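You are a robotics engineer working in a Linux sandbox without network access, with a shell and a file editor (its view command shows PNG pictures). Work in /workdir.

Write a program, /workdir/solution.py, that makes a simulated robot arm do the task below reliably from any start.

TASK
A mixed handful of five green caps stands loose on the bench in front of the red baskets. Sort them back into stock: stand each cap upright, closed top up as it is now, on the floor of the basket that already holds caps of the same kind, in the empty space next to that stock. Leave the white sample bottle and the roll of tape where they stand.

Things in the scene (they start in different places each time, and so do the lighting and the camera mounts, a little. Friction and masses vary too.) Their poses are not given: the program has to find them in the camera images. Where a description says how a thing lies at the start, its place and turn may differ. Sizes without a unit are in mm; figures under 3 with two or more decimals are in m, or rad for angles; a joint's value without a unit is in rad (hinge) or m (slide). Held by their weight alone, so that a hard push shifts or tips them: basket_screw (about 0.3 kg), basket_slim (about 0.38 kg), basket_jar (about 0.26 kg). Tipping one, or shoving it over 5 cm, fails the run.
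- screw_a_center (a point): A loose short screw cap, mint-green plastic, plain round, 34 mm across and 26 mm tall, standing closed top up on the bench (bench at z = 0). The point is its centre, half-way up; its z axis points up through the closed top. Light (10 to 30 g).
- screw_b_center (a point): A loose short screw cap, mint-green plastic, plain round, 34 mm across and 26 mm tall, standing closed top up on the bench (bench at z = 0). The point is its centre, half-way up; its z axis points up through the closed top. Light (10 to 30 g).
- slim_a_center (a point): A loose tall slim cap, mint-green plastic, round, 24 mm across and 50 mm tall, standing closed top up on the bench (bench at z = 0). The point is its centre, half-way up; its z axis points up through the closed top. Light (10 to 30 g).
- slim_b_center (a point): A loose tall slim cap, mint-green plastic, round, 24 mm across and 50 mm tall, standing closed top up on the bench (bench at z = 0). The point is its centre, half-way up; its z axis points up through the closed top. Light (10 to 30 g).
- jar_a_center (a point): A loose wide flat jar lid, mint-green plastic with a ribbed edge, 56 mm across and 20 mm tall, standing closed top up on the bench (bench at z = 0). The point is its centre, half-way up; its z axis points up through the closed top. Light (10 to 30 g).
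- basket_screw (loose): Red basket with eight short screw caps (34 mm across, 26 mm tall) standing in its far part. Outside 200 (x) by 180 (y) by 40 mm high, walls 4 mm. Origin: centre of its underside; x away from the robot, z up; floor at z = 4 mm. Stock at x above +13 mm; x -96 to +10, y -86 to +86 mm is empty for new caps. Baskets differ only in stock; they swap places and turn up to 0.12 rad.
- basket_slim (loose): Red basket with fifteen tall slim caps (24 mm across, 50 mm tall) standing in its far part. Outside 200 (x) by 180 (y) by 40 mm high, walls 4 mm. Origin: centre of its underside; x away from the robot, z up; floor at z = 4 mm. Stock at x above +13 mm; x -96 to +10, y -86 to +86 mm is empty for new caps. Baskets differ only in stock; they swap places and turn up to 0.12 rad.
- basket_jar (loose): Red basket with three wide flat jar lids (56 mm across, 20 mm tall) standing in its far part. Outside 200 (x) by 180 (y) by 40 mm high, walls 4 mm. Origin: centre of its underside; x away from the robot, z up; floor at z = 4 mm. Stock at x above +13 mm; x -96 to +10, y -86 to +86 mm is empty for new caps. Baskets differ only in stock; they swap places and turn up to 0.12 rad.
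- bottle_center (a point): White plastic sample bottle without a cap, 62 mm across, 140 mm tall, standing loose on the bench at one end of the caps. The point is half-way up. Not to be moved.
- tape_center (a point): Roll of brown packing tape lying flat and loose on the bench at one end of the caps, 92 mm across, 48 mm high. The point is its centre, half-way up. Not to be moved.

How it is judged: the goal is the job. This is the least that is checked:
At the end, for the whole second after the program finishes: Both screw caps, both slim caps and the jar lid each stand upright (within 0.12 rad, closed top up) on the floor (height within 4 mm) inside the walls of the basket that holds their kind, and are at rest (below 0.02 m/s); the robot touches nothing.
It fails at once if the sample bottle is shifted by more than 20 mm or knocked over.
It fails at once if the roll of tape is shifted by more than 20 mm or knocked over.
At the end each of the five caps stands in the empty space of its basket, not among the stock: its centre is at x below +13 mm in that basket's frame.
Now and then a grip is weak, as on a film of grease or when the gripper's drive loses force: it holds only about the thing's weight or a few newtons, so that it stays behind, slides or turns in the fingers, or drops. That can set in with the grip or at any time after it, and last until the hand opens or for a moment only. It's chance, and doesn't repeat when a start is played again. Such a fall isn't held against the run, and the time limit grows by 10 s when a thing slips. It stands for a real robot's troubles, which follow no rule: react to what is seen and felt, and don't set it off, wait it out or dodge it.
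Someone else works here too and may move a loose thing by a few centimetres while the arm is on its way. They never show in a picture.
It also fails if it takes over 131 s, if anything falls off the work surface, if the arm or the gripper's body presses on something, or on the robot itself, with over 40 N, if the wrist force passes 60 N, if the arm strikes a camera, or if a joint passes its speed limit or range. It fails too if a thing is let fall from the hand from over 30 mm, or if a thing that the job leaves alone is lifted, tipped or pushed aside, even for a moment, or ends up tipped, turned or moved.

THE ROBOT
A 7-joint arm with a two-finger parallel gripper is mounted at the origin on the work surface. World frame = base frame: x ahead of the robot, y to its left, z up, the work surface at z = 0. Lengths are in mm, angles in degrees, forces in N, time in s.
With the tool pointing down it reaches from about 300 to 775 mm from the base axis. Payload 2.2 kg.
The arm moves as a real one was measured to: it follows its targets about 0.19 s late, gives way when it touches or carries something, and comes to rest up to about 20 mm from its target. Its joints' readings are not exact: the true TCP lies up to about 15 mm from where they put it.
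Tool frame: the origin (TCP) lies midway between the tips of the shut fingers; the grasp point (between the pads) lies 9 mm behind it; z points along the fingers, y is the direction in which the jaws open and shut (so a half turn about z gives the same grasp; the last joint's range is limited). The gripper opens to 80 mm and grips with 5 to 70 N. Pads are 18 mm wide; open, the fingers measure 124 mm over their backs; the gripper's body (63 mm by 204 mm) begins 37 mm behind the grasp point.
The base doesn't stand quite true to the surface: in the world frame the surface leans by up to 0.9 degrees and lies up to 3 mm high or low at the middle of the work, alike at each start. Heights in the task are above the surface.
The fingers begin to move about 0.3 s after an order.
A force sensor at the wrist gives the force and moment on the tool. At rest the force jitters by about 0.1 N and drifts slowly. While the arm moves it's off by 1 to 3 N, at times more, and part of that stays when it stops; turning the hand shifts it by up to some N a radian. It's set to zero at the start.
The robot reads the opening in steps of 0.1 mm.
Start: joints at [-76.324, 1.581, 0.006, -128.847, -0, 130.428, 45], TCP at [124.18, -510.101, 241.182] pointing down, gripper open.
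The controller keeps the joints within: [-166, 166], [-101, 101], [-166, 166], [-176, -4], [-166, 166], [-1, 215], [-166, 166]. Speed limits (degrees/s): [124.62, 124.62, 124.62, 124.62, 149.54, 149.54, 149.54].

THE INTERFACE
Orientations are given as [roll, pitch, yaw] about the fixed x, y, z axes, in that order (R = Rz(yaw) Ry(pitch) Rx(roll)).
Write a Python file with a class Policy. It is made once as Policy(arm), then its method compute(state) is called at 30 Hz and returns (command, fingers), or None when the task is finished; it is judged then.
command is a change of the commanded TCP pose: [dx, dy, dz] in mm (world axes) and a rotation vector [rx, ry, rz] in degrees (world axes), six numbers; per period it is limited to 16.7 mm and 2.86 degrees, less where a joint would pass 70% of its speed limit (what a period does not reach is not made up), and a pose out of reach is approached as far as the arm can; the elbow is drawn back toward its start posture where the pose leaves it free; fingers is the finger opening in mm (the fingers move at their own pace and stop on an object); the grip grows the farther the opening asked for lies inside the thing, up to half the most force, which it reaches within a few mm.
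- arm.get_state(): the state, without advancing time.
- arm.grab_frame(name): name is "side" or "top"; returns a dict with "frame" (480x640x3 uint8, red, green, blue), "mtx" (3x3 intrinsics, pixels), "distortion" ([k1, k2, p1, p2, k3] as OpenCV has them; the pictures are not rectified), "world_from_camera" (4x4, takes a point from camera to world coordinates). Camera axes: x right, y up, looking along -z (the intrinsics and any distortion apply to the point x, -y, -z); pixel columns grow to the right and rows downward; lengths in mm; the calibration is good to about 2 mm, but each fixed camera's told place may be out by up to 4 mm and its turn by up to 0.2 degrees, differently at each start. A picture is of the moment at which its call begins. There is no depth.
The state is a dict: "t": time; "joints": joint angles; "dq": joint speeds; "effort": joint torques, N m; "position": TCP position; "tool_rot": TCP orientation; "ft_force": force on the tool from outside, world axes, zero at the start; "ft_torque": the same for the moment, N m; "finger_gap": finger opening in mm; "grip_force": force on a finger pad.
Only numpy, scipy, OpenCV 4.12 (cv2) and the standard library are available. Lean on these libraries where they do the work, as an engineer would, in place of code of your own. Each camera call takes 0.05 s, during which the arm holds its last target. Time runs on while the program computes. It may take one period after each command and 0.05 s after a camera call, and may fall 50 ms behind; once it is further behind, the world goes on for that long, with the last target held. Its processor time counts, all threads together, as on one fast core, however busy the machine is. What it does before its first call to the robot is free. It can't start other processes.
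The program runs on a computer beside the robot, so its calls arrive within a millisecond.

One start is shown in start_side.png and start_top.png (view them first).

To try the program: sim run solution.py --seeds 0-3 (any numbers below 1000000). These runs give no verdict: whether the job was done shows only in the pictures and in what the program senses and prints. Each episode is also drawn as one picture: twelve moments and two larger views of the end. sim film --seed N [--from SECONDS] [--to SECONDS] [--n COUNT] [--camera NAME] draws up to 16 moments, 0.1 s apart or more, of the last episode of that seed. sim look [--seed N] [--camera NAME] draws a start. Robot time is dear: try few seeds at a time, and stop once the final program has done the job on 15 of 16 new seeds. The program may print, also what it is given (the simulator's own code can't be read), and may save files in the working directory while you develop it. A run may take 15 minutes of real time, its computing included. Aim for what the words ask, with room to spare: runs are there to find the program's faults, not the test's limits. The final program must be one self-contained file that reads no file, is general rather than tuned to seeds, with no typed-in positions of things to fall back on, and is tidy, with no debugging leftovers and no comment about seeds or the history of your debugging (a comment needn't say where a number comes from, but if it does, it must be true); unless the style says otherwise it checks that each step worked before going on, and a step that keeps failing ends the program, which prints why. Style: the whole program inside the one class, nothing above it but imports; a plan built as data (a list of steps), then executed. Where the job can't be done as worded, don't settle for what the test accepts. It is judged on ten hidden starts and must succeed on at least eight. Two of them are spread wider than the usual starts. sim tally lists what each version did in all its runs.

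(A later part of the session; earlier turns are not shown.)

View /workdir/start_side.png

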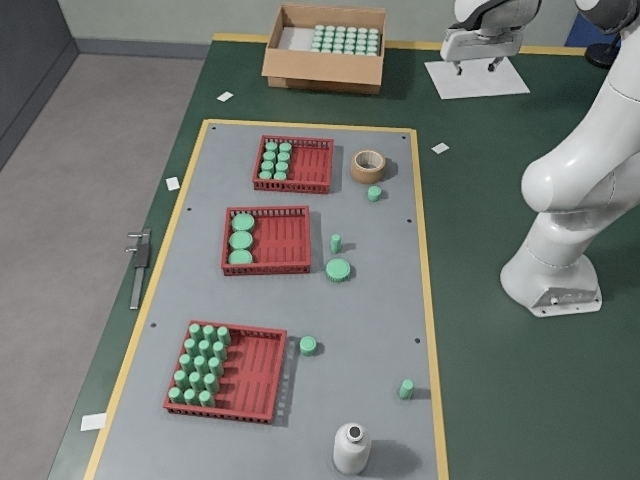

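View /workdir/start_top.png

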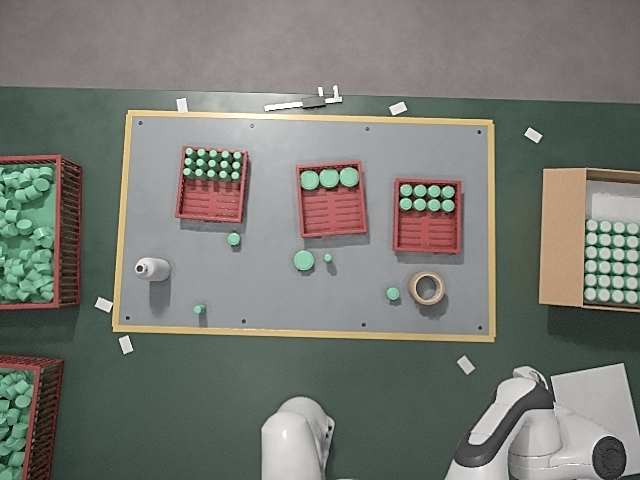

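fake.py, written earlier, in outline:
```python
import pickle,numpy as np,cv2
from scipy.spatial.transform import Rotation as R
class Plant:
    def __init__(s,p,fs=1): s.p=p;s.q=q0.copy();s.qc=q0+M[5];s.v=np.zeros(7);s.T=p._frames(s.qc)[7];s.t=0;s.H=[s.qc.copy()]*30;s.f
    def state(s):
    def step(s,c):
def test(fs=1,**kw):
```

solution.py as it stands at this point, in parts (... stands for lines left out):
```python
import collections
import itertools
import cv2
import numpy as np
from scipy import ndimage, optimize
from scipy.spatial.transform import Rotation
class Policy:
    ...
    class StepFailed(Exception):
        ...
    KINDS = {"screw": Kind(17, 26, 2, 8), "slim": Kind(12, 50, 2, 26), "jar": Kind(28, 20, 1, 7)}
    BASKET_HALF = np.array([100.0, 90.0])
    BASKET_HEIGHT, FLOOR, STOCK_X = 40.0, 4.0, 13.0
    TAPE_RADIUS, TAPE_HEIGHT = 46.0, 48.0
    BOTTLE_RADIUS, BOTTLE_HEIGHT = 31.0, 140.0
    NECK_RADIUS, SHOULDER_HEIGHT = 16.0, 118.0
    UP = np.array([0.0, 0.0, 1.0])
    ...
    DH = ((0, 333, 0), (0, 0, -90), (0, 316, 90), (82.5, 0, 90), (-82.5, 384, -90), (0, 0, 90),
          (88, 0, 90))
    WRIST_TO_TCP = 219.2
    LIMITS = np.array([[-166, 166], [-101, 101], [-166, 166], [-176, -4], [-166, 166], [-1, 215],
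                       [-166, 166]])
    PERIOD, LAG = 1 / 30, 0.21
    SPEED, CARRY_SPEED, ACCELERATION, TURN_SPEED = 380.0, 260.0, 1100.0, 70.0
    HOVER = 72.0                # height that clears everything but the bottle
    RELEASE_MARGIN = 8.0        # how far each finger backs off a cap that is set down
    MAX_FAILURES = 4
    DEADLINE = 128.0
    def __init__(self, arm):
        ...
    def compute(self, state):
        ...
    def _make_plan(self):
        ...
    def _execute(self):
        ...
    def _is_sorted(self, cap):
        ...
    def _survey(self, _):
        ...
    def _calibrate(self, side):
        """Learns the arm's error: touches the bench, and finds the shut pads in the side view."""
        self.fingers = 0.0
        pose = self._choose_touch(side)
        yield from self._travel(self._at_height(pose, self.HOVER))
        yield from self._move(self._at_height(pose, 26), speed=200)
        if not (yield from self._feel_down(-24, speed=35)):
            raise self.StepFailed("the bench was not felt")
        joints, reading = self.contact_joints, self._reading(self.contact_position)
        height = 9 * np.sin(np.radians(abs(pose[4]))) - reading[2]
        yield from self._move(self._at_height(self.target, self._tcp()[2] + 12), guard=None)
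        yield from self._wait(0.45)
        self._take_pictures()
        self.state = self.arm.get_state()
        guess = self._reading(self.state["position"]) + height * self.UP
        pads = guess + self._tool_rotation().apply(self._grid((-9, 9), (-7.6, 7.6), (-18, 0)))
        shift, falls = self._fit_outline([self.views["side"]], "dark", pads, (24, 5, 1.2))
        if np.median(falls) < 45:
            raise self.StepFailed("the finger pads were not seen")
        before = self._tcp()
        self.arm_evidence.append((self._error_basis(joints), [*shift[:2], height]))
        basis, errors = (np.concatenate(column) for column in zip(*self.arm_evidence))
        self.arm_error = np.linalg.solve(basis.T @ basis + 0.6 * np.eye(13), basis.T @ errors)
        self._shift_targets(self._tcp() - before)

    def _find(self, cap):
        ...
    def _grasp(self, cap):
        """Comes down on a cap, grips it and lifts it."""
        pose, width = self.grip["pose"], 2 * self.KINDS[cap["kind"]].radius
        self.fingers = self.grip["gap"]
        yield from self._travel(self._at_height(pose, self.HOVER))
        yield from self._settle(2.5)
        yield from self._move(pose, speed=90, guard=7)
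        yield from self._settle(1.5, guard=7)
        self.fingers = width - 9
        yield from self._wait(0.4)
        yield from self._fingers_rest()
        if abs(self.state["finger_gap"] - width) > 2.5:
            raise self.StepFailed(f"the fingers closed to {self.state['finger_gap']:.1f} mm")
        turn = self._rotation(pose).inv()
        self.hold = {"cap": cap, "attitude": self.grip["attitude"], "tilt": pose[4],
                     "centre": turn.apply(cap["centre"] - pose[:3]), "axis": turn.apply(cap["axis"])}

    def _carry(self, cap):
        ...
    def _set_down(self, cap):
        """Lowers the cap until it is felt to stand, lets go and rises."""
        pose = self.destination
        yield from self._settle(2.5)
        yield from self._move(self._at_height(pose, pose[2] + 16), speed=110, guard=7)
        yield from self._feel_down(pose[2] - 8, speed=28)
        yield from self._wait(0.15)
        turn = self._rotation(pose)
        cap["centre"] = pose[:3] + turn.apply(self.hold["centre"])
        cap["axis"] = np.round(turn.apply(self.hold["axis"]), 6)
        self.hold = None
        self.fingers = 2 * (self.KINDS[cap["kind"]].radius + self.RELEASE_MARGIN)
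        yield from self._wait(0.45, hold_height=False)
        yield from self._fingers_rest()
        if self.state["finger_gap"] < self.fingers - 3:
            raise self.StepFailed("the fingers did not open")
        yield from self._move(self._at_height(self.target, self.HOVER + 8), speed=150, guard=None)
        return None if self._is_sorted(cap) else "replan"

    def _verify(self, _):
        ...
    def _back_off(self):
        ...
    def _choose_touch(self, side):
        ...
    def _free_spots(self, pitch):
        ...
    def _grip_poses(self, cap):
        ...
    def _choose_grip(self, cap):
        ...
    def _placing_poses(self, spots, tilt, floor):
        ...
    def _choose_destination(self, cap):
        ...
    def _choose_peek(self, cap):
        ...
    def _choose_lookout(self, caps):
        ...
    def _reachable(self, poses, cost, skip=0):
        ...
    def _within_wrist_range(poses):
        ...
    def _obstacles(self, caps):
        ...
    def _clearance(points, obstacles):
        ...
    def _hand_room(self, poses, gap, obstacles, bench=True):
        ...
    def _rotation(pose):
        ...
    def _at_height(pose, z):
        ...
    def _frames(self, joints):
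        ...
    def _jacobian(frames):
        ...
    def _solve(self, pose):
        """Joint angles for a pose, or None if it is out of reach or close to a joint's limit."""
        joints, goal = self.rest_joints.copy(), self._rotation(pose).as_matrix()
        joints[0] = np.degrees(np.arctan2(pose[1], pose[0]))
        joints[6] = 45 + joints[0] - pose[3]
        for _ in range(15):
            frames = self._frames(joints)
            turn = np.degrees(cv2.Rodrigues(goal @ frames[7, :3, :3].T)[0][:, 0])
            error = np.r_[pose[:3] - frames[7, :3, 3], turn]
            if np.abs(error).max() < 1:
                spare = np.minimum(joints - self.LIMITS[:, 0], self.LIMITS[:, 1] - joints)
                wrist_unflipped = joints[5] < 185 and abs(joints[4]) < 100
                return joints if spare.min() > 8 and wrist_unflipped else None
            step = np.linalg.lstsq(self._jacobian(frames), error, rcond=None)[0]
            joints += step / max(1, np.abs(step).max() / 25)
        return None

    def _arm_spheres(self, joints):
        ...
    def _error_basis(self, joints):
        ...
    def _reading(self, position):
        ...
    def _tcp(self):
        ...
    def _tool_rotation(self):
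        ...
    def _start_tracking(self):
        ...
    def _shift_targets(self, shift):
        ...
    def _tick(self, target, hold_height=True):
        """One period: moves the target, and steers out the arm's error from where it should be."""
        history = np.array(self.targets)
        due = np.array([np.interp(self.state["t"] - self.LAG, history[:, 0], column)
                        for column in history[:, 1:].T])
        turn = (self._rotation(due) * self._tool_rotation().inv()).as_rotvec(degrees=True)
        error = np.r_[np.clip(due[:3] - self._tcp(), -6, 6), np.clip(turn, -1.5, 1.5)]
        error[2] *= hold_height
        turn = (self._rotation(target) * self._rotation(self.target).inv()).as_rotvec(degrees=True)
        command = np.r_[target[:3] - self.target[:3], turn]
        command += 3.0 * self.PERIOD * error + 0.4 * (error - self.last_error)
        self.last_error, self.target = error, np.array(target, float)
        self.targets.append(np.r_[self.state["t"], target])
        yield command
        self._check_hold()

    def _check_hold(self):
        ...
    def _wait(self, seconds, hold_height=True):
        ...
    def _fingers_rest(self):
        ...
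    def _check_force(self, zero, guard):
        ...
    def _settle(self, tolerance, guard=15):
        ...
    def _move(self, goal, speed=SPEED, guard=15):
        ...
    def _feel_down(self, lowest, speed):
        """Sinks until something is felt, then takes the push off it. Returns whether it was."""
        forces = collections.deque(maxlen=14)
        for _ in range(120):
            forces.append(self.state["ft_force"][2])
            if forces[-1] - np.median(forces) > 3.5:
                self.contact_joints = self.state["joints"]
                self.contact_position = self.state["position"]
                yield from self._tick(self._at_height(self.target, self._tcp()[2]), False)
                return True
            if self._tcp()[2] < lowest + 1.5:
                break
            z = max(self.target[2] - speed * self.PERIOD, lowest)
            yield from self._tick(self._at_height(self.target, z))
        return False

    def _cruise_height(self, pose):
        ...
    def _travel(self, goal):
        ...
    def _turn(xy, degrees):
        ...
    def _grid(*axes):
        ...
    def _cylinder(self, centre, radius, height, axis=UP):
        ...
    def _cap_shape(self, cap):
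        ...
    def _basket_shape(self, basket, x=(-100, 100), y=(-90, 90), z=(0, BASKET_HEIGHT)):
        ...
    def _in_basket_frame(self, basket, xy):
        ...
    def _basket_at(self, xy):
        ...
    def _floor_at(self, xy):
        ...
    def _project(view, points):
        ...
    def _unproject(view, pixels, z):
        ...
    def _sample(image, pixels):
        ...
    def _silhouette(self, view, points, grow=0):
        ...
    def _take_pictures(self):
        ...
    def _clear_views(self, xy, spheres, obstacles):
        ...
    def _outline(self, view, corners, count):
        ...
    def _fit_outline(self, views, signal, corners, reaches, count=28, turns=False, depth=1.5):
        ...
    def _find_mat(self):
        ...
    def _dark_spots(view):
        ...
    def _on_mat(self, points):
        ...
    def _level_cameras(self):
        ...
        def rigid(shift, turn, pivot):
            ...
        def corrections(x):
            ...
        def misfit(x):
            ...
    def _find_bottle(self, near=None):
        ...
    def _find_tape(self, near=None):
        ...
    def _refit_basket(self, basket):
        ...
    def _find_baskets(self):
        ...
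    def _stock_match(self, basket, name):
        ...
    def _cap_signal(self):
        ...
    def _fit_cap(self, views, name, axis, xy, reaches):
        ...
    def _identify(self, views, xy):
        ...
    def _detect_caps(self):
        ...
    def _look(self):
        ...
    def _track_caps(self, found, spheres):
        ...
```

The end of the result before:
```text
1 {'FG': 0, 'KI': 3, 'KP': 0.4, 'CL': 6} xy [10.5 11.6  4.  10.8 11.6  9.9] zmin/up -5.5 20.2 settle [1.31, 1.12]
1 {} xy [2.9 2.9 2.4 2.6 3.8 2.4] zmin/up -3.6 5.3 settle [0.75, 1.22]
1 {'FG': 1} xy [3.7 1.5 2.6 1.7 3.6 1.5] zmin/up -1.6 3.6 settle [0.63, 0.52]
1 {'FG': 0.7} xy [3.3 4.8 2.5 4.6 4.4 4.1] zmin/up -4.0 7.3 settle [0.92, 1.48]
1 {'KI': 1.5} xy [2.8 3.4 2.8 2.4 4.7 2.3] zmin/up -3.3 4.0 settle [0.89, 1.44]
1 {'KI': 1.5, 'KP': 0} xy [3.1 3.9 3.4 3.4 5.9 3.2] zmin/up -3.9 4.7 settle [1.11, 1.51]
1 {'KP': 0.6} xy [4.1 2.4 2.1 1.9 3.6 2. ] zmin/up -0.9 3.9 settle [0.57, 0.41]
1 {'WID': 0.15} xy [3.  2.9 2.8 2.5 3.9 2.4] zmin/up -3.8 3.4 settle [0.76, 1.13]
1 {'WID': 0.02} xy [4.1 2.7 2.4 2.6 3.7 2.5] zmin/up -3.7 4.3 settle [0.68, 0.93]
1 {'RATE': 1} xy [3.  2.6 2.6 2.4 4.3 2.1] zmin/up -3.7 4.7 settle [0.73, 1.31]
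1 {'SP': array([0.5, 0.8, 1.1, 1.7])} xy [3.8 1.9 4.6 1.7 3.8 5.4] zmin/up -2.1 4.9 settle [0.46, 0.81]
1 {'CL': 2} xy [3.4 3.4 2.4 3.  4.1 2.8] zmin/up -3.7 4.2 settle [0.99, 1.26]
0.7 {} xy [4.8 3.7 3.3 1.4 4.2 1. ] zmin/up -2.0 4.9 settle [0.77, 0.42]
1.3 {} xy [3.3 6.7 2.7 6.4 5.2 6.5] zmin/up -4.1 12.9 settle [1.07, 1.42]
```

```bash
cd /workdir; python3 - <<'E'
from fake import *
for kw in[dict(SP=np.array([.6,1,1.5])),dict(SP=np.array([.7,1.3])),dict(SP=np.array([.7,1.3]),KP=.8),dict(SP=np.array([.7,1.3]),KI=3.5),dict(SP=np.array([.7,1.3]),WID=.1)]:
  for fs in(.75,1,1.25): test(fs,**{**dict(FG=.95,KP=.6),**kw})
E
```

```text
0.75 {'FG': 0.95, 'KP': 0.6, 'SP': array([0.6, 1. , 1.5])} xy [6.2 5.6 3.8 4.7 5.  4.8] zmin/up -3.7 5.5 settle [0.51, 0.5]
1 {'FG': 0.95, 'KP': 0.6, 'SP': array([0.6, 1. , 1.5])} xy [4.5 3.4 3.7 3.1 3.9 3.8] zmin/up -1.7 4.5 settle [0.36, 0.57]
1.25 {'FG': 0.95, 'KP': 0.6, 'SP': array([0.6, 1. , 1.5])} xy [3.4 2.6 6.5 3.9 4.2 3.4] zmin/up -2.0 7.0 settle [0.64, 1.16]
0.75 {'FG': 0.95, 'KP': 0.6, 'SP': array([0.7, 1.3])} xy [5.8 4.3 3.7 3.2 4.9 2.7] zmin/up -4.7 7.1 settle [0.67, 0.47]
1 {'FG': 0.95, 'KP': 0.6, 'SP': array([0.7, 1.3])} xy [3.9 2.8 3.4 2.3 3.6 1.9] zmin/up -1.0 4.5 settle [0.49, 0.51]
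1.25 {'FG': 0.95, 'KP': 0.6, 'SP': array([0.7, 1.3])} xy [3.3 4.8 5.  2.4 4.1 2.4] zmin/up -2.6 6.8 settle [0.82, 1.18]
0.75 {'FG': 0.95, 'KP': 0.8, 'SP': array([0.7, 1.3])} xy [6.1 5.7 3.3 3.1 4.7 3. ] zmin/up -5.3 7.1 settle [0.35, 0.64]
1 {'FG': 0.95, 'KP': 0.8, 'SP': array([0.7, 1.3])} xy [4.2 2.4 4.4 2.3 3.9 2.1] zmin/up -1.9 5.0 settle [0.34, 0.53]
1.25 {'FG': 0.95, 'KP': 0.8, 'SP': array([0.7, 1.3])} xy [3.9 5.7 4.2 3.3 4.2 2.8] zmin/up -2.1 5.5 settle [0.61, 1.38]
0.75 {'FG': 0.95, 'KP': 0.6, 'SP': array([0.7, 1.3]), 'KI': 3.5} xy [5.6 5.4 4.8 3.7 5.  3.5] zmin/up -3.9 7.8 settle [0.53, 0.42]
1 {'FG': 0.95, 'KP': 0.6, 'SP': array([0.7, 1.3]), 'KI': 3.5} xy [4.3 2.9 2.9 2.9 4.2 2.7] zmin/up -0.9 5.3 settle [0.55, 0.48]
1.25 {'FG': 0.95, 'KP': 0.6, 'SP': array([0.7, 1.3]), 'KI': 3.5} xy [4.5 3.9 5.4 5.5 4.1 2.5] zmin/up -3.3 5.8 settle [0.43, 0.93]
0.75 {'FG': 0.95, 'KP': 0.6, 'SP': array([0.7, 1.3]), 'WID': 0.1} xy [5.8 6.5 4.3 4.5 4.9 3.1] zmin/up -4.0 6.5 settle [0.78, 0.78]
1 {'FG': 0.95, 'KP': 0.6, 'SP': array([0.7, 1.3]), 'WID': 0.1} xy [4.  1.8 2.1 2.9 4.  1.5] zmin/up -1.4 4.2 settle [0.53, 0.85]
1.25 {'FG': 0.95, 'KP': 0.6, 'SP': array([0.7, 1.3]), 'WID': 0.1} xy [3.8 5.1 4.8 4.6 4.3 3. ] zmin/up -2.8 8.6 settle [0.79, 1.51]
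```

```bash
cd /workdir; python3 - <<'E'
s=open('plan.txt').read()
def rep(a,b):
    global s
    assert a in s,a
    s=s.replace(a,b)
rep("self.LAG * SP, history[:, 0], column).mean()","self.LAG, history[:, 0], column)")
rep("-CL, CL","-4, 4");rep("KI *","2.5 *");rep("KP *","0.6 *");rep("WID, -RATE, RATE","0.05, -0.6, 0.6")
rep('''        return jacobian @ (FG * self.FRICTION * self.sense + self.EXTRA_LAG / self.PERIOD * (inverse @ step))
''','''        speed = inverse @ step / self.PERIOD
        return jacobian @ (0.9 * self.FRICTION * self.sense + self.EXTRA_LAG * speed)
''')
rep('''        yield from self._move(self._at_height(pose, 26), speed=200)
        if not (yield from self._feel_down(-24, speed=35)):
''','''        doubt = 10 if self.arm_evidence else 22
        yield from self._move(self._at_height(pose, doubt), speed=120)
        yield from self._wait(0.15)
        if not (yield from self._feel_down(-doubt, speed=14)):
''')
rep("for _ in range(120):\n            forces","for _ in range(150):\n            forces")
rep('''                wrist_unflipped = joints[5] < 185 and abs(joints[4]) < 100
                return joints if spare.min() > 8 and wrist_unflipped else None
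''','''                return joints if spare.min() > 8 and abs(joints[4]) < 100 else None
''')
rep("speed=90, guard=7","speed=70, guard=7")
rep('''pose[2] + 16), speed=110, guard=7)
        yield from self._feel_down(pose[2] - 8, speed=28)''','''pose[2] + 22), speed=90, guard=7)
        yield from self._feel_down(pose[2] - 8, speed=25)''')
open('plan.txt','w').write(s)
E
cat > b.sh <<'E'
cat head.txt plan.txt vision.txt > solution.py; (cat solution.py dbg_tail.txt; echo VERB=${1:-1}) > dbg.py
E
sh b.sh; sim run dbg.py --seeds 0-2,4
```

```text
seed 0: ran (28.45 s, 0.18 s of it while the program computed)
  peaks (forces smoothed over 0.04 s; joint_speed as a share of its limit): {'wrist_N': 15.01, 'joint_speed': 0.42}
  printed:
    0.0-0.1 _survey  bottle [454.8 441. ] screw 1[543. -23.] screw 2[ 317.8 -318.4] slim 1[435.9 207.6] slim 2[477.3 369.6] jar 1[ 564.5 -128.8]
    2.2 s: calibrate -1 failed: the hand ran into something
    2.2-5.7 _calibrate  [ 378.2 -202.2   12.4   84.7    0. ] err [-6.6  0.9 -5.9] pred [0. 0. 0.] fit [-6.5  0.9 -5.7]
    5.7-9.2 _calibrate  [459.5  67.8  13.1  89.3  -7.4] err [-6.3  0.  -4.8] pred [-6.2 -1.1 -5.7] fit [-6.3 -0.2 -5. ]
    9.2-12.6 _calibrate  [460.2 291.9  14.9  89.  -18. ] err [-5.  -0.9 -4.2] pred [-5.8 -0.8 -4.8] fit [-5.2 -0.9 -4.4]
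    12.6-14.0 _find slim 2 [477.5 368.1  25. ] [0. 0. 1.] [ 26. 105.   0.] room 14 gap 52.0 peek [-60.2   3.1 156. ]
    14.0-17.2 _grasp slim 2 err [ 3.9  2.7 -4.5] gap 23.3 F 35
    17.2-19.7 _carry slim 2 [676.7   0.6  30.  135.    0. ]
    21.4 s: set_down slim 2 failed: the hand stays 8 mm from its target
    21.4-21.6 _carry slim 2 [676.7   0.6  30.  135.    0. ]
    23.4 s: set_down slim 2 failed: the hand stays 7 mm from its target
    23.4-23.5 _carry slim 2 [676.7   0.6  30.  135.    0. ]
    25.2 s: set_down slim 2 failed: the hand stays 16 mm from its target
    25.2-25.4 _carry slim 2 [676.7   0.6  30.  135.    0. ]
    27.1 s: set_down slim 2 failed: the hand stays 18 mm from its target
    Giving up: set_down slim 2 keeps failing.
    log 396_46
seed 1: ran (34.97 s, 0.7 s of it while the program computed)
  peaks (forces smoothed over 0.04 s; joint_speed as a share of its limit): {'wrist_N': 12.35, 'joint_speed': 0.59}
  printed:
    0.0-0.1 _survey  bottle [490.6 394. ] screw 1[ 458.6 -314.8] screw 2[566.7 334. ] slim 1[505.5  26.7] slim 2[474.3 114.5] jar 1[ 496.5 -184.3]
    0.1-6.1 _calibrate  [ 414.6 -176.2   12.    87.3    0. ] err [-8.5  5.7 -5.5] pred [0. 0. 0.] fit [-8.3  5.6 -5.4]
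    6.1-9.9 _calibrate  [439.6 -47.8  12.2  87.9  -2.5] err [-6.6  2.5 -4.5] pred [-8.9  4.3 -5.3] fit [-7.3  3.1 -4.8]
    9.9-14.1 _calibrate  [391.5 254.5  14.   80.7 -15.2] err [-6.3  2.5 -2.8] pred [-4.7  0.8 -4.5] fit [-6.1  2.1 -3.1]
    14.1-16.0 _find slim 2 [475.5 116.   25. ] [0. 0. 1.] [26. 15.  0.] room 31 gap 52.0 peek [-61.2  -1.6  46. ]
    20.8 s: grasp slim 2 failed: the hand stays 12 mm from its target
    21.7-22.4 _find slim 2 [475.2 115.3  25. ] [0. 0. 1.] [26. 15.  0.] room 31 gap 52.0 peek [-59.8   0.8  46. ]
    26.1 s: grasp slim 2 failed: the hand stays 10 mm from its target
    27.1-27.8 _find slim 2 [475.2 115.5  25. ] [0. 0. 1.] [26. 15.  0.] room 31 gap 52.0 peek [-60.   -0.2  46. ]
    30.1 s: grasp slim 2 failed: the hand stays 9 mm from its target
    30.6-31.3 _find slim 2 [475.5 116.3  25. ] [0. 0. 1.] [26. 15.  0.] room 31 gap 52.0 peek [-60.2  -0.8  46. ]
    33.7 s: grasp slim 2 failed: the hand stays 9 mm from its target
    Giving up: grasp slim 2 keeps failing.
    log 381_36
seed 2: ran (42.27 s, 0.33 s of it while the program computed)
  peaks (forces smoothed over 0.04 s; joint_speed as a share of its limit): {'wrist_N': 14.69, 'joint_speed': 0.65}; upsets: ['screw_a was moved 19 mm at 7.3 s']
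  printed:
    0.0-0.1 _survey  bottle [ 286.3 -281.7] screw 1[578.2  42.5] screw 2[459.7  88.3] slim 1[ 363.3 -347.9] slim 2[287.1 319.9] jar 1[ 422.  -241.9]
    0.1-6.2 _calibrate  [ 416.4 -142.    12.2   86.9    0. ] err [ 0.3  2.8 -6.3] pred [0. 0. 0.] fit [ 0.3  2.8 -6.2]
    6.2-10.0 _calibrate  [416.3   6.5  12.7  86.2  -5.2] err [ 0.   4.2 -5.1] pred [-0.3  2.3 -6. ] fit [-0.   3.5 -5.4]
    10.0-13.3 _calibrate  [416.9 227.8  14.3  84.3 -14.9] err [ 0.   0.3 -4.9] pred [-0.8  3.8 -4.8] fit [-0.1  1.3 -4.9]
    13.3-14.7 _find slim 2 [287.1 320.   25. ] [0. 0. 1.] [26. 90.  0.] room 36 gap 52.0 peek [  0.  -60.1  46. ]
    17.0 s: grasp slim 2 failed: the hand stays 10 mm from its target
    17.5-18.1 _find slim 2 [287.2 320.5  25. ] [0. 0. 1.] [26. 90.  0.] room 36 gap 52.0 peek [-0.1 -0.5 96. ]
    18.1-21.4 _grasp slim 2 err [0.5 1.1 0.6] gap 23.3 F 35
    21.4-24.5 _carry slim 2 [ 647.6 -135.1   30.   120.     0. ]
    24.5-28.2 _set_down slim 2 felt (True, array([0.2, 0.2, 1.4]))
    28.2-29.7 _find slim 1 [ 363.3 -347.3   25. ] [0. 0. 1.] [ 26. 120.   0.] room 33 gap 52.0 peek [ 0.2 -0.6 46. ]
    31.5 s: grasp slim 1 failed: the hand stays 15 mm from its target
    32.0-32.2 _find slim 1 [ 363.3 -347.3   25. ] [0. 0. 1.] [ 26. 120.   0.] room 33 gap 52.0 peek [ 0.  0. 46.]
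    34.7 s: grasp slim 1 failed: the hand stays 8 mm from its target
    35.7-35.9 _find slim 1 [ 363.3 -347.3   25. ] [0. 0. 1.] [ 26. 120.   0.] room 33 gap 52.0 peek [ 0.  0. 46.]
    37.7 s: grasp slim 1 failed: the hand stays 16 mm from its target
    38.2-38.4 _find slim 1 [ 363.  -347.1   25. ] [0. 0. 1.] [ 26. 120.   0.] room 33 gap 52.0 peek [ 0.3 -0.2 46. ]
    41.0 s: grasp slim 1 failed: the hand stays 12 mm from its target
    Giving up: grasp slim 1 keeps failing.
    log 391_18
seed 4: ran (28.6 s, 0.6 s of it while the program computed)
  peaks (forces smoothed over 0.04 s; joint_speed as a share of its limit): {'wrist_N': 14.94, 'joint_speed': 0.66}
  printed:
    0.0-0.1 _survey  bottle [ 401.5 -377.9] screw 1[369.3 261.5] screw 2[ 489.8 -155.9] slim 1[516.9 -47.3] slim 2[513.    3.8] jar 1[410.4 163.1]
    0.1-6.1 _calibrate  [ 355.1 -228.    12.    82.6    0. ] err [-7.  7. -6.] pred [0. 0. 0.] fit [-6.8  6.8 -5.9]
    6.1-10.3 _calibrate  [377.   33.   12.9  80.8  -7.1] err [-7.9  1.6 -3.8] pred [-8.   4.4 -5.3] fit [-8.   2.1 -4.2]
    10.3-13.1 _calibrate  [331.9 125.   13.6  74.7 -10.4] err [-7.5  0.  -2.7] pred [-7.5  0.4 -3.3] fit [-7.5  0.1 -2.9]
    13.1-14.6 _find slim 2 [513.7   1.   25. ] [0. 0. 1.] [26. 90.  0.] room 22 gap 52.0 peek [-60.7   2.8  46. ]
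    16.9 s: grasp slim 2 failed: the hand stays 11 mm from its target
    17.4-18.0 _find slim 2 [512.8   2.1  25. ] [0. 0. 1.] [26. 90.  0.] room 27 gap 52.0 peek [ 0.9 -1.1 96. ]
    20.3 s: grasp slim 2 failed: the hand stays 11 mm from its target
    20.8-21.5 _find slim 2 [513.3   2.4  25. ] [0. 0. 1.] [26. 90.  0.] room 27 gap 52.0 peek [-0.5 -0.2 96. ]
    23.8 s: grasp slim 2 failed: the hand stays 17 mm from its target
    24.2-24.9 _find slim 2 [513.1   0.6  25. ] [0. 0. 1.] [26. 90.  0.] room 27 gap 52.0 peek [ 0.2  1.8 96. ]
    27.2 s: grasp slim 2 failed: the hand stays 9 mm from its target
    Giving up: grasp slim 2 keeps failing.
    log 382_49
seed 0 drawn, picture: /workdir/pics/film_14_0.png
seed 1 drawn, picture: /workdir/pics/film_14_1.png
seed 2 drawn, picture: /workdir/pics/film_14_2.png
seed 4 drawn, picture: /workdir/pics/film_14_4.png
4 run
```

```bash
cd /workdir; cat > id3.py <<'E'
import pickle,numpy as np,cv2,sys
from scipy.spatial.transform import Rotation as R
np.set_printoptions(precision=2,suppress=True,linewidth=190)
exec(open('solution.py').read()); p=Policy(None)
q0=np.array([-76.324,1.581,0.006,-128.847,0,130.428,45]);W=np.array([0,1,1,1,1,1,0])
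def targets(C):
    q=q0.copy();T=p._frames(q)[7].copy();out=[];P=[]
    for c in C:
        T[:3,3]+=c[:3];T[:3,:3]=R.from_rotvec(c[3:],degrees=True).as_matrix()@T[:3,:3];qp=q.copy()
        for i in range(3):
            F=p._frames(q);J=p._jacobian(F);e=np.r_[T[:3,3]-F[7,:3,3],np.degrees(cv2.Rodrigues(T[:3,:3]@F[7,:3,:3].T)[0][:,0])]
            Ji=np.linalg.pinv(J);q=q+Ji@e
            if i==0:q+=.02*(np.eye(7)-Ji@J)@((q0-q)*W)
        r=np.max(abs(q-qp)/(np.array([124.62]*4+[149.54]*3)*.7/30))
        if r>1: q=qp+(q-qp)/r; T=p._frames(q)[7].copy()
        out.append(q.copy());P.append(T[:3,3].copy())
    return np.array(out),np.array(P)
if __name__=='__main__':
    L=pickle.load(open('d/r396_46.pk','rb'))[0];t=L[:,0];Q=L[:,14:21];T,P=targets(L[:,27:33])
    img=np.full((1400,1800,3),255,np.uint8);m=(t>19.7)&(t<27)
    for j in range(7):
        for z,c in((T[:,j],(0,0,255)),(Q[:,j],(0,0,0))):
            cv2.polylines(img,[np.c_[(t[m]-19.7)*240,100+200*j-40*(z[m]-Q[m,j].mean())].astype(np.int32)],False,c)
    cv2.imwrite('a.png',img)
    log,_=pickle.load(open('d/p404.pk','rb'));log=log[:540]
    t=np.array([l[0]['t'] for l in log]);Q=np.array([l[0]['joints'] for l in log]);P=np.array([log[0][0]['position']]+[l[1] for l in log]);Rm=R.from_matrix([R.from_euler('xyz',log[0][0]['tool_rot'],degrees=True).as_matrix()]+[l[2] for l in log])
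    T,_=targets(np.c_[np.diff(P,axis=0),(Rm[1:]*Rm[:-1].inv()).as_rotvec(degrees=True)])
    print(np.c_[t,T-Q,np.gradient(Q,t,axis=0)][::12])
E
python3 id3.py
```

View /workdir/a.png

```text
[[  0.     0.01  -0.34   0.02  -0.08  -0.     0.02  -0.03  -0.02  -0.01   0.01   0.    -0.02  -0.    -0.  ]
 [  0.5    2.07  -2.81   1.85  -3.73   0.08   1.39  -3.16   5.08   0.     5.45  -2.9    0.01   0.03  -7.94]
 [  0.9    4.03  -4.54   2.8   -5.63   0.8    2.97  -5.67  16.54  -8.12  12.73 -13.52  -0.     5.22 -17.12]
 [  1.3    4.71  -1.54   2.86  -2.39   1.21   2.59  -6.21  22.67  -1.44  13.9   -5.96   0.68   5.47 -19.09]
 [  1.7    3.54   2.43   1.92   1.71  -0.21   1.7   -4.89  20.73   3.55   9.48   0.11  -0.03   5.24 -16.52]
 [  2.1    1.3    2.21   0.33   2.2   -1.13   0.8   -2.27  12.69   9.44   0.25   8.89  -2.8    0.01  -8.32]
 [  2.5    0.82   0.28  -0.97   0.49  -0.54   0.8   -0.93   4.17   0.43  -5.46   0.51  -0.03  -0.01  -1.96]
 [  2.9    0.61   0.25  -0.6    0.44  -0.37   0.8   -0.79   5.01   0.01  -4.74   0.04   0.02   0.02  -0.05]
 [  3.4    0.68   1.83   0.18  -1.23  -0.85   4.01   0.51   2.25   0.44  -1.85  -0.    -0.     0.35  -0.01]
 [  3.8    2.27   5.56  -0.59  -2.05  -3.63   7.85   5.33  14.12  29.41  -2.96 -14.31 -11.62  41.36  19.2 ]
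 [  4.2    0.05  -1.2   -0.09  -0.6   -1.23   0.86   1.75   2.05  -0.2   -3.4    0.35   0.03   0.34   0.  ]
 [  4.6    0.18  -1.25  -0.01  -0.68  -0.61   0.82   1.3    3.06   0.02  -2.7    0.04   0.02   0.13   0.02]
 [  5.1   -0.23  -1.28   0.37  -0.7   -0.16   0.79  -0.23   1.18   0.01  -1.04   0.02   0.01   0.02  -0.01]
 [  5.5   -1.41  -1.24   1.32  -0.68  -0.52   0.74  -7.51   0.01   0.     0.     0.04  -0.04   0.01 -25.77]
 [  5.9   -3.39  -1.14   3.16  -0.63  -1.44   0.6  -11.01  -1.03  -0.01   1.21   0.    -0.01   0.   -46.03]
 [  6.3   -3.84  -0.99   3.5   -0.54  -2.19   0.4  -11.88  -5.73   0.02   5.14  -0.01  -2.38  -0.01 -53.31]
 [  6.7   -3.5   -0.86   3.22  -0.45  -2.14   0.2  -10.47  -4.13  -0.02   3.85   0.02  -2.05  -0.01 -49.59]
 [  7.1   -2.85  -0.82   2.62  -0.39  -1.83   0.09  -6.58  -0.98   0.     0.98   0.02  -0.63   0.03 -34.79]
 [  7.5   -1.52  -0.9    1.37  -0.4   -1.1    0.11  -1.09   0.02  -0.02   0.01   0.     0.02  -0.    -8.26]
 [  7.9   -0.14  -1.     0.14  -0.42  -0.23   0.16  -0.67   2.75   0.01  -3.02  -0.01   0.04  -0.03  -0.91]
 [  8.3   -0.17  -1.07   0.22  -0.43   0.53   0.2   -1.02   3.53   0.02  -3.36   0.     0.08   0.03  -0.4 ]
 [  8.8   -0.25  -1.13   0.3   -0.45   0.65   0.22  -1.06   2.75  -0.01  -2.66   0.01   1.52  -0.01  -1.19]
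 [  9.2   -0.29  -1.18   0.34  -0.45   0.64   0.24  -1.05   2.73   0.01  -2.51   0.02   1.46   0.    -1.01]
 [  9.6   -0.31  -1.21   0.35  -0.46   0.63   0.26  -1.05   2.33  -0.02  -2.15  -0.03   1.25   0.01  -0.86]
 [ 10.1    1.78  -2.55   1.24  -2.64   0.39   1.14   2.26   3.24   0.02  -0.14  -0.02   0.98   0.03   0.02]
 [ 10.5    4.89  -4.52   3.46  -5.39  -0.58   2.56   9.86  29.19  -7.67   9.44 -13.48  -0.01   5.19  37.79]
 [ 10.9    0.02  -2.29   1.27  -2.3   -0.81   1.67   3.19  18.26  -3.37   1.92  -3.75   0.     0.73  19.88]
 [ 11.3   -0.36  -1.94   0.38  -1.88  -0.28   1.6    1.13   0.31  -0.03  -2.39   0.02  -0.01   0.1   -0.02]
 [ 11.7   -0.2   -1.97   0.37  -1.89   0.2    1.57   0.79   3.3   -0.03  -2.85  -0.01  -0.01   0.07   0.01]
 [ 12.2    3.03  -1.74   1.9   -1.56  -0.3    1.43   6.14   6.82  -0.01  -0.     0.02   0.24   0.2    5.1 ]
 [ 12.6    4.4    1.14   2.49   2.46  -2.42  -0.33   9.61  32.77   0.04   7.93   4.65  -0.11  -0.01  40.55]
 [ 13.    -1.09   0.64   0.5    1.03  -1.72  -0.74   1.82   2.37   3.32  -0.06   2.89   0.01  -0.01   1.85]
 [ 13.4   -0.15   0.12   0.27   0.7   -1.05  -0.72   1.32   3.05   0.    -2.91   0.17   0.01   0.01   0.03]
 [ 13.8   -0.27   0.11   0.31   0.72  -0.46  -0.72   0.98   2.84  -0.03  -2.73   0.03  -0.     0.07   0.01]
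 [ 14.3    0.68   4.21  -1.49   7.25   0.62  -3.69   8.77   5.27   7.7   -9.08  15.09   2.5   -4.75  24.88]
 [ 14.7    0.93   6.35  -1.74  10.52   1.38  -5.04  11.16   6.46  21.24 -11.7   36.17   7.13 -14.76  43.6 ]
 [ 15.1   -0.     2.49  -0.06   4.6    0.31  -2.9    4.63   2.03  15.46  -4.43  24.34   3.62  -9.06  23.58]
 [ 15.5   -0.36  -0.02   0.52   1.02  -0.19  -1.79   1.6   -0.01   0.1    0.02   0.4   -0.01  -0.32   0.96]
 [ 15.9   -0.55  -0.02   0.72   0.97  -0.36  -1.75   1.56   0.02  -0.02  -0.02   0.03  -0.    -0.     0.2 ]
 [ 16.4   -1.21  -0.6   -0.13  -0.08   0.32  -1.3    3.7    0.02  -0.02  -0.38  -0.01   0.05   0.01   6.44]
 [ 16.8   -2.65  -2.35  -1.65  -3.01   2.03   0.07   7.46  -8.17  -0.01 -11.02  -3.36   7.79  -0.03  25.22]
 [ 17.2   -2.15  -2.58  -0.63  -2.7    1.39   0.42   6.45  -9.44  -1.45  -8.18  -2.94   6.1    0.01  26.17]
 [ 17.6   -1.06  -2.28   1.37  -2.16  -0.18   0.48   1.96  -1.18  -0.24   0.    -0.35  -0.04   0.     5.04]
 [ 18.    -1.86  -2.33   1.92  -2.15  -1.13   0.53   1.65  -2.79  -0.16   3.02  -0.02   0.01   0.01   0.71]
 [ 18.4   -1.63  -2.4    1.74  -2.36  -1.69   0.78   1.92  -2.79  -0.21   2.87   0.02  -2.02  -0.06   1.4 ]]
```

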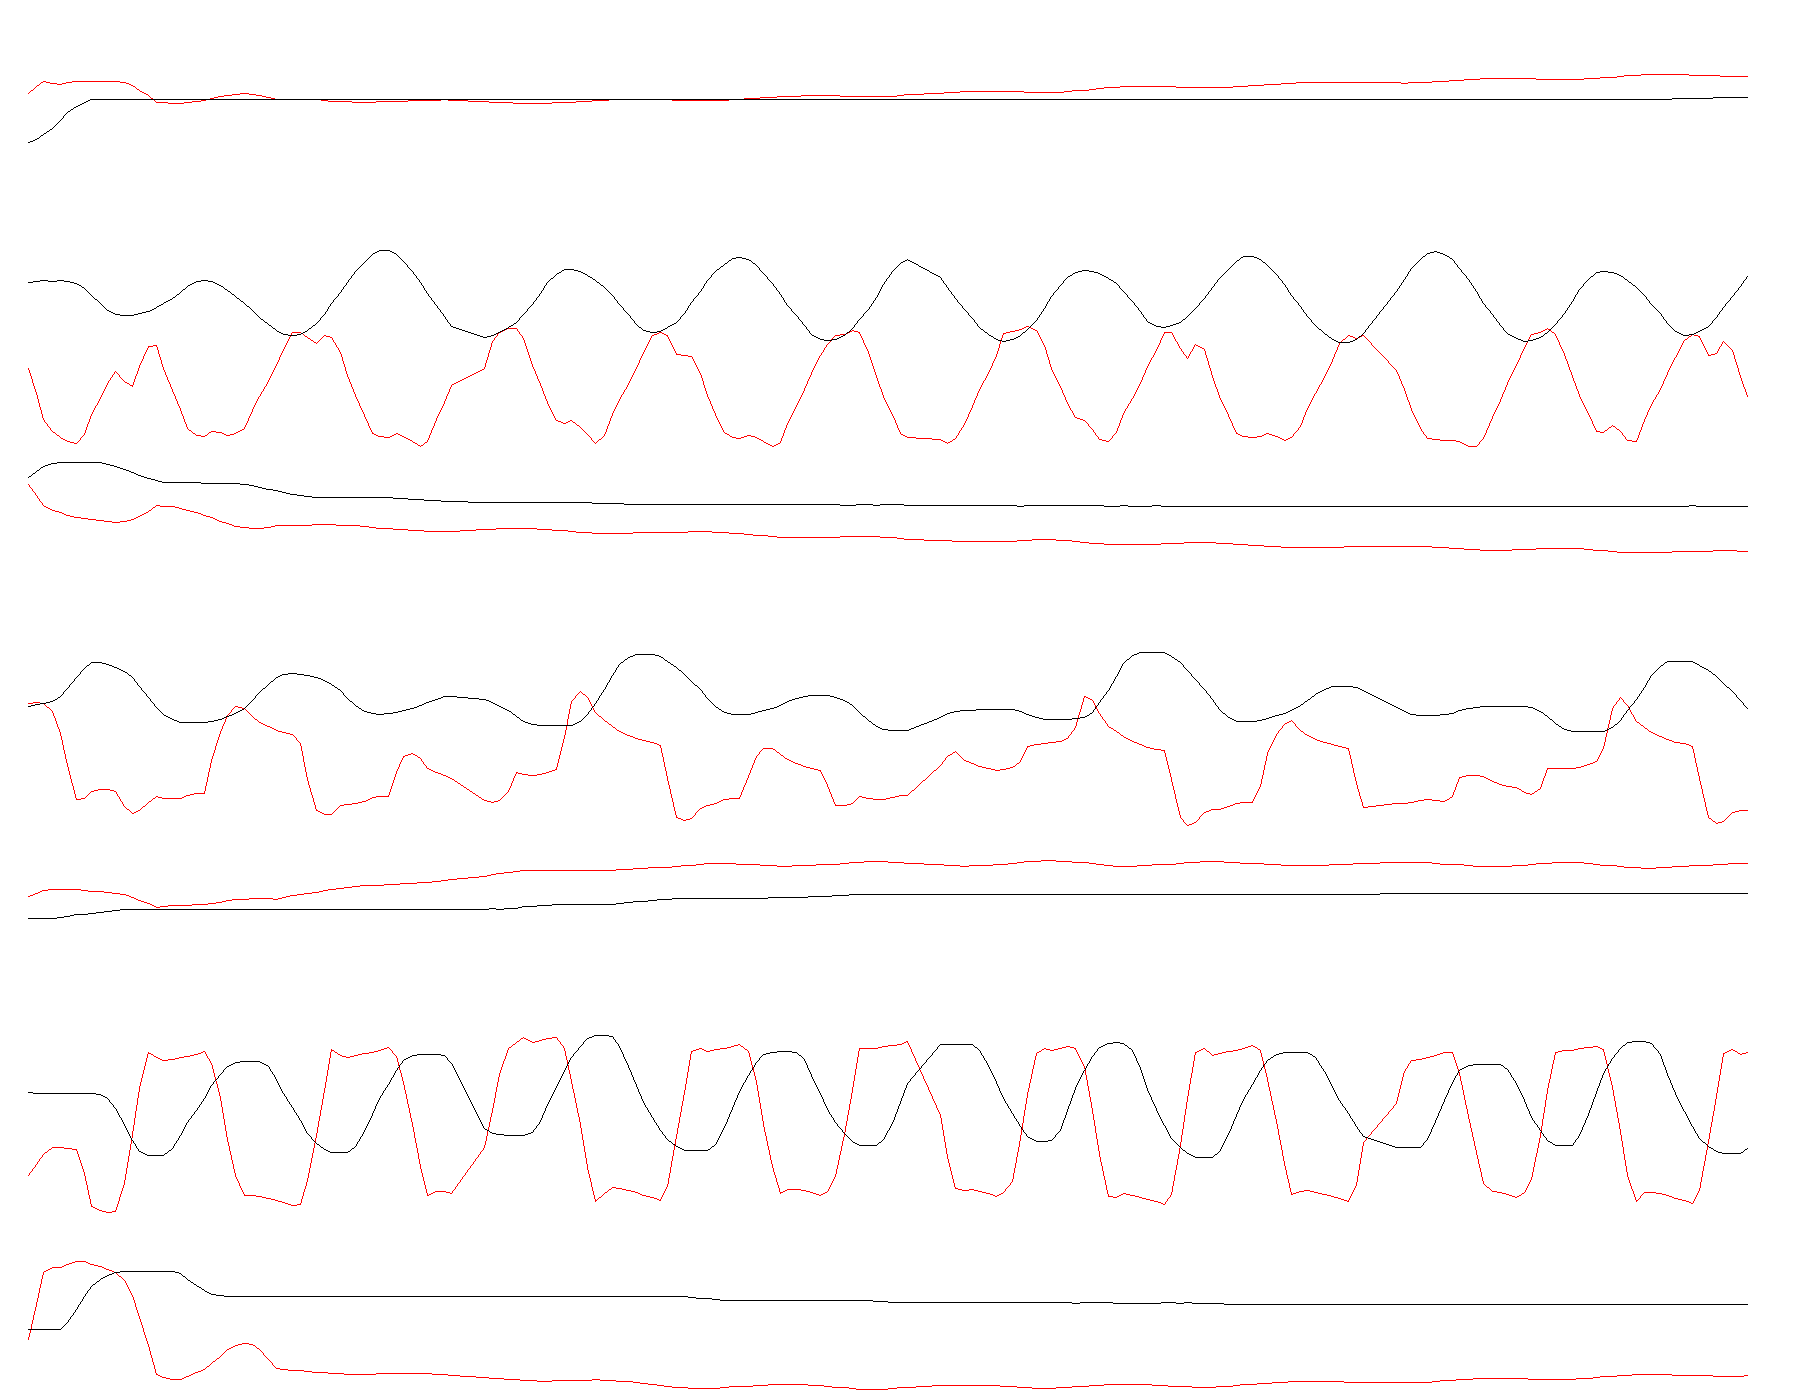

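```bash
cd /workdir; cat > id4.py <<'E'
from id3 import *
log,_=pickle.load(open('d/p404.pk','rb'));log=log[:540]
t=np.array([l[0]['t'] for l in log]);Q=np.array([l[0]['joints'] for l in log]);V=np.radians([l[0]['dq'] for l in log]);Ef=np.array([l[0]['effort'] for l in log]);P=np.array([log[0][0]['position']]+[l[1] for l in log]);Rm=R.from_matrix([R.from_euler('xyz',log[0][0]['tool_rot'],degrees=True).as_matrix()]+[l[2] for l in log])
T,_=targets(np.c_[np.diff(P,axis=0),(Rm[1:]*Rm[:-1].inv()).as_rotvec(degrees=True)])
F=np.array([p._frames(q) for q in Q]);F[...,:3,3]/=1000
def G(j):
    c=[]
    for l in range(j,7):
        c.append(np.cross(F[:,j,:3,2],F[:,l,:3,3]-F[:,j,:3,3])[:,2])
        c+=[np.cross(F[:,j,:3,2],F[:,l,:3,k])[:,2] for k in range(3)]
    return np.array(c).T
for off in(0,.107):
  tip=F[:,6,:3,3]+F[:,6,:3,2]*(off if off else .219)
  Jl=np.cross(F[:,:7,:3,2],tip[:,None]-F[:,:7,:3,3]);Jr=F[:,:7,:3,2]
  A=Jl@Jl.transpose(0,2,1);B=Jr@Jr.transpose(0,2,1)
  for d in(0,.033,.067,.1):
    e=np.radians(np.array([np.interp(t-d,t,T[:,j]) for j in range(7)]).T-Q);print('off',off,'d',d)
    for j in(0,1,3,5):
        X=np.c_[e[:,j],(A[:,j]*e).sum(1),(B[:,j]*e).sum(1),-V[:,j],-(A[:,j]*V).sum(1),-(B[:,j]*V).sum(1),np.ones(len(t)),G(j)]
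        c=np.linalg.lstsq(X,Ef[:,j],rcond=1e-8)[0];print('  ',j+1,c[:6],(Ef[:,j]-X@c).std().round(3))
print(np.c_[t,Ef,np.degrees(V)][:160:6])
E
python3 id4.py
```

```text
off 0 d 0
   1 [ 22.64 134.28   8.63   0.18  35.14   1.66] 0.447
   2 [ 20.89 119.5    8.     3.21  16.44   3.67] 0.171
   4 [  9.84 134.14   7.77   6.04   2.38   5.17] 0.312
   6 [ 7.14 91.34 10.16  0.23 11.8   2.43] 0.094
off 0 d 0.033
   1 [ 22.4  189.67  12.18  -0.24  40.07   2.15] 0.43
   2 [ 25.03 157.42  10.08   4.23  20.07   3.28] 0.13
   4 [ 15.71 165.45  13.39   7.07   6.14   5.89] 0.247
   6 [ 10.3  122.2   12.98   0.83  17.17   2.52] 0.077
off 0 d 0.067
   1 [ 21.44 274.4   18.04  -0.5   44.53   2.85] 0.417
   2 [ 31.1  219.09  11.43   5.53  25.03   2.64] 0.082
   4 [ 19.69 232.32  12.74   7.16  15.28   4.78] 0.155
   6 [ 13.94 146.18  17.52   1.32  19.29   2.6 ] 0.056
off 0 d 0.1
   1 [ 20.81 393.5   24.76  -0.43  47.1    3.29] 0.423
   2 [ 40.32 319.39   7.94   7.21  31.45   1.49] 0.046
   4 [ 15.43 364.88  -5.48   5.17  32.57   0.56] 0.059
   6 [ 16.82 148.64  24.53   1.44  16.32   2.65] 0.039
off 0.107 d 0
   1 [ 21.36 146.83   8.17  -0.15  38.04   1.58] 0.422
   2 [ 15.79 139.91  11.83   2.58  19.09   4.1 ] 0.172
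   4 [ 14.7  124.24  17.91   6.38   0.11   5.79] 0.312
   6 [ 13.33 266.69   2.74   0.7   27.23   2.1 ] 0.082
off 0.107 d 0.033
   1 [ 21.29 207.97  11.42  -0.49  43.66   2.02] 0.391
   2 [ 18.32 184.07  15.17   3.46  23.26   3.82] 0.13
   4 [ 21.68 153.2   25.91   7.54   3.7    6.78] 0.248
   6 [ 18.02 348.65   3.23   1.59  42.43   1.74] 0.061
off 0.107 d 0.067
   1 [ 20.78 303.7   16.69  -0.63  49.29   2.63] 0.357
   2 [ 21.77 255.35  18.71   4.57  28.87   3.34] 0.081
   4 [ 27.87 217.81  30.02   7.92  12.79   6.28] 0.159
   6 [ 22.29 406.88   5.91   2.1   47.8    1.58] 0.037
off 0.107 d 0.1
   1 [ 20.89 444.2   22.62  -0.46  53.71   2.98] 0.334
   2 [ 26.68 369.53  19.29   5.99  35.92   2.46] 0.041
   4 [ 28.07 349.79  21.23   6.5   30.3    3.22] 0.056
   6 [ 24.19 405.04  12.46   1.91  38.88   1.76] 0.018
[[  0.     0.16 -30.09   0.19  21.21   0.48   2.41  -0.03   0.01   0.02  -0.01  -0.07  -0.01  -0.04  -0.01]
 [  0.3    1.3  -30.16   1.39  20.75   0.38   2.37  -0.31   0.26   0.04  -0.05   0.09   0.    -0.    -0.02]
 [  0.5    2.5  -31.21   2.59  19.7    0.39   2.55  -0.46   5.05   0.07   5.46  -2.95  -0.03  -0.06  -7.94]
 [  0.7    1.87 -32.57   1.97  19.92   0.55   3.22  -0.44  11.63  -3.47  10.28  -8.9   -0.07   0.73 -13.18]
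 [  0.9    1.33 -31.01   1.44  19.74   0.85   3.17  -0.41  16.53  -8.22  12.75 -13.5    0.02   5.25 -17.11]
 [  1.1    0.96 -29.1    0.98  19.63   1.21   3.17  -0.4   20.46  -6.78  13.98 -11.81  -0.09   5.75 -18.75]
 [  1.3    0.59 -27.94   0.53  19.56   1.32   3.18  -0.4   22.64  -1.49  13.87  -6.01   0.69   5.49 -19.13]
 [  1.5    0.32 -26.11   0.25  19.55   1.22   3.19  -0.4   22.59   0.05  12.36  -1.27  -0.     3.27 -18.12]
 [  1.7   -0.02 -24.96  -0.05  20.84   0.7    3.16  -0.41  20.67   3.44   9.47   0.02   0.     5.36 -16.49]
 [  1.9   -0.22 -25.74  -0.05  21.36  -0.05   3.22  -0.41  17.27   8.97   5.17   7.29   0.02   1.71 -13.93]
 [  2.1   -0.25 -27.09   0.24  20.99  -0.14   3.18  -0.42  12.79   9.44   0.16   8.96  -2.83  -0.01  -8.29]
 [  2.3   -0.14 -28.29  -0.81  20.96  -0.16   3.13  -0.44   4.1    4.71  -0.13   4.    -0.68   0.01  -2.51]
 [  2.5    0.79 -28.34   0.02  21.09  -0.13   3.11  -0.45   4.22   0.41  -5.45   0.51  -0.02  -0.04  -1.97]
 [  2.7    0.98 -28.45   0.21  21.08  -0.06   3.11  -0.45   4.91   0.    -5.22   0.04  -0.05   0.1   -0.45]
 [  2.9    0.81 -28.61   0.01  21.09   0.02   3.11  -0.45   4.98  -0.    -4.75   0.07   0.13   0.03  -0.06]
 [  3.1    0.81 -28.74  -0.01  21.09   0.09   3.11  -0.46   4.51   0.04  -4.47   0.03   0.01   0.08  -0.11]
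 [  3.4    1.06 -28.25   0.1   20.44   0.11   3.2   -0.41   2.16   0.27  -1.85  -0.02   0.05   0.03   0.02]
 [  3.6    1.72 -25.36   0.75  16.4   -0.33   3.07   0.48   8.11  13.4   -1.21 -10.55  -1.29  27.07   0.19]
 [  3.8    0.82 -29.61   0.42  17.48  -0.26   3.22   0.47  14.28  29.61  -3.   -14.46 -11.68  41.51  19.39]
 [  4.    -0.6  -35.58   0.1   17.81  -0.16   3.41   0.39   9.28  19.24  -4.89   0.1   -2.56  14.5    5.93]
 [  4.2    0.76 -33.63   1.09  16.69  -0.13   3.21   0.32   1.95  -0.14  -3.42   0.43  -0.06   0.53  -0.03]
 [  4.4    1.01 -33.74   1.14  16.68   0.09   3.2    0.29   2.68   0.02  -2.83   0.12   0.04   0.19  -0.01]
 [  4.6    0.81 -33.85   0.91  16.72   0.34   3.21   0.28   3.07   0.03  -2.69   0.05   0.02   0.09  -0.01]
 [  4.8    0.8  -33.92   0.84  16.72   0.54   3.21   0.25   2.69  -0.05  -2.54   0.02   0.     0.04  -0.07]
 [  5.1    0.84 -33.99   0.76  16.71   0.7    3.21   0.16   1.2   -0.02  -1.03   0.01   0.03   0.03   0.  ]
 [  5.3    0.79 -34.02   0.79  16.71   0.42   3.2   -0.53   0.96   0.01  -0.01  -0.03  -0.02  -0.    -6.94]
 [  5.5    0.45 -34.01   1.09  16.73   0.4    3.19  -0.48  -0.01  -0.03   0.01   0.04  -0.     0.04 -25.79]]
```

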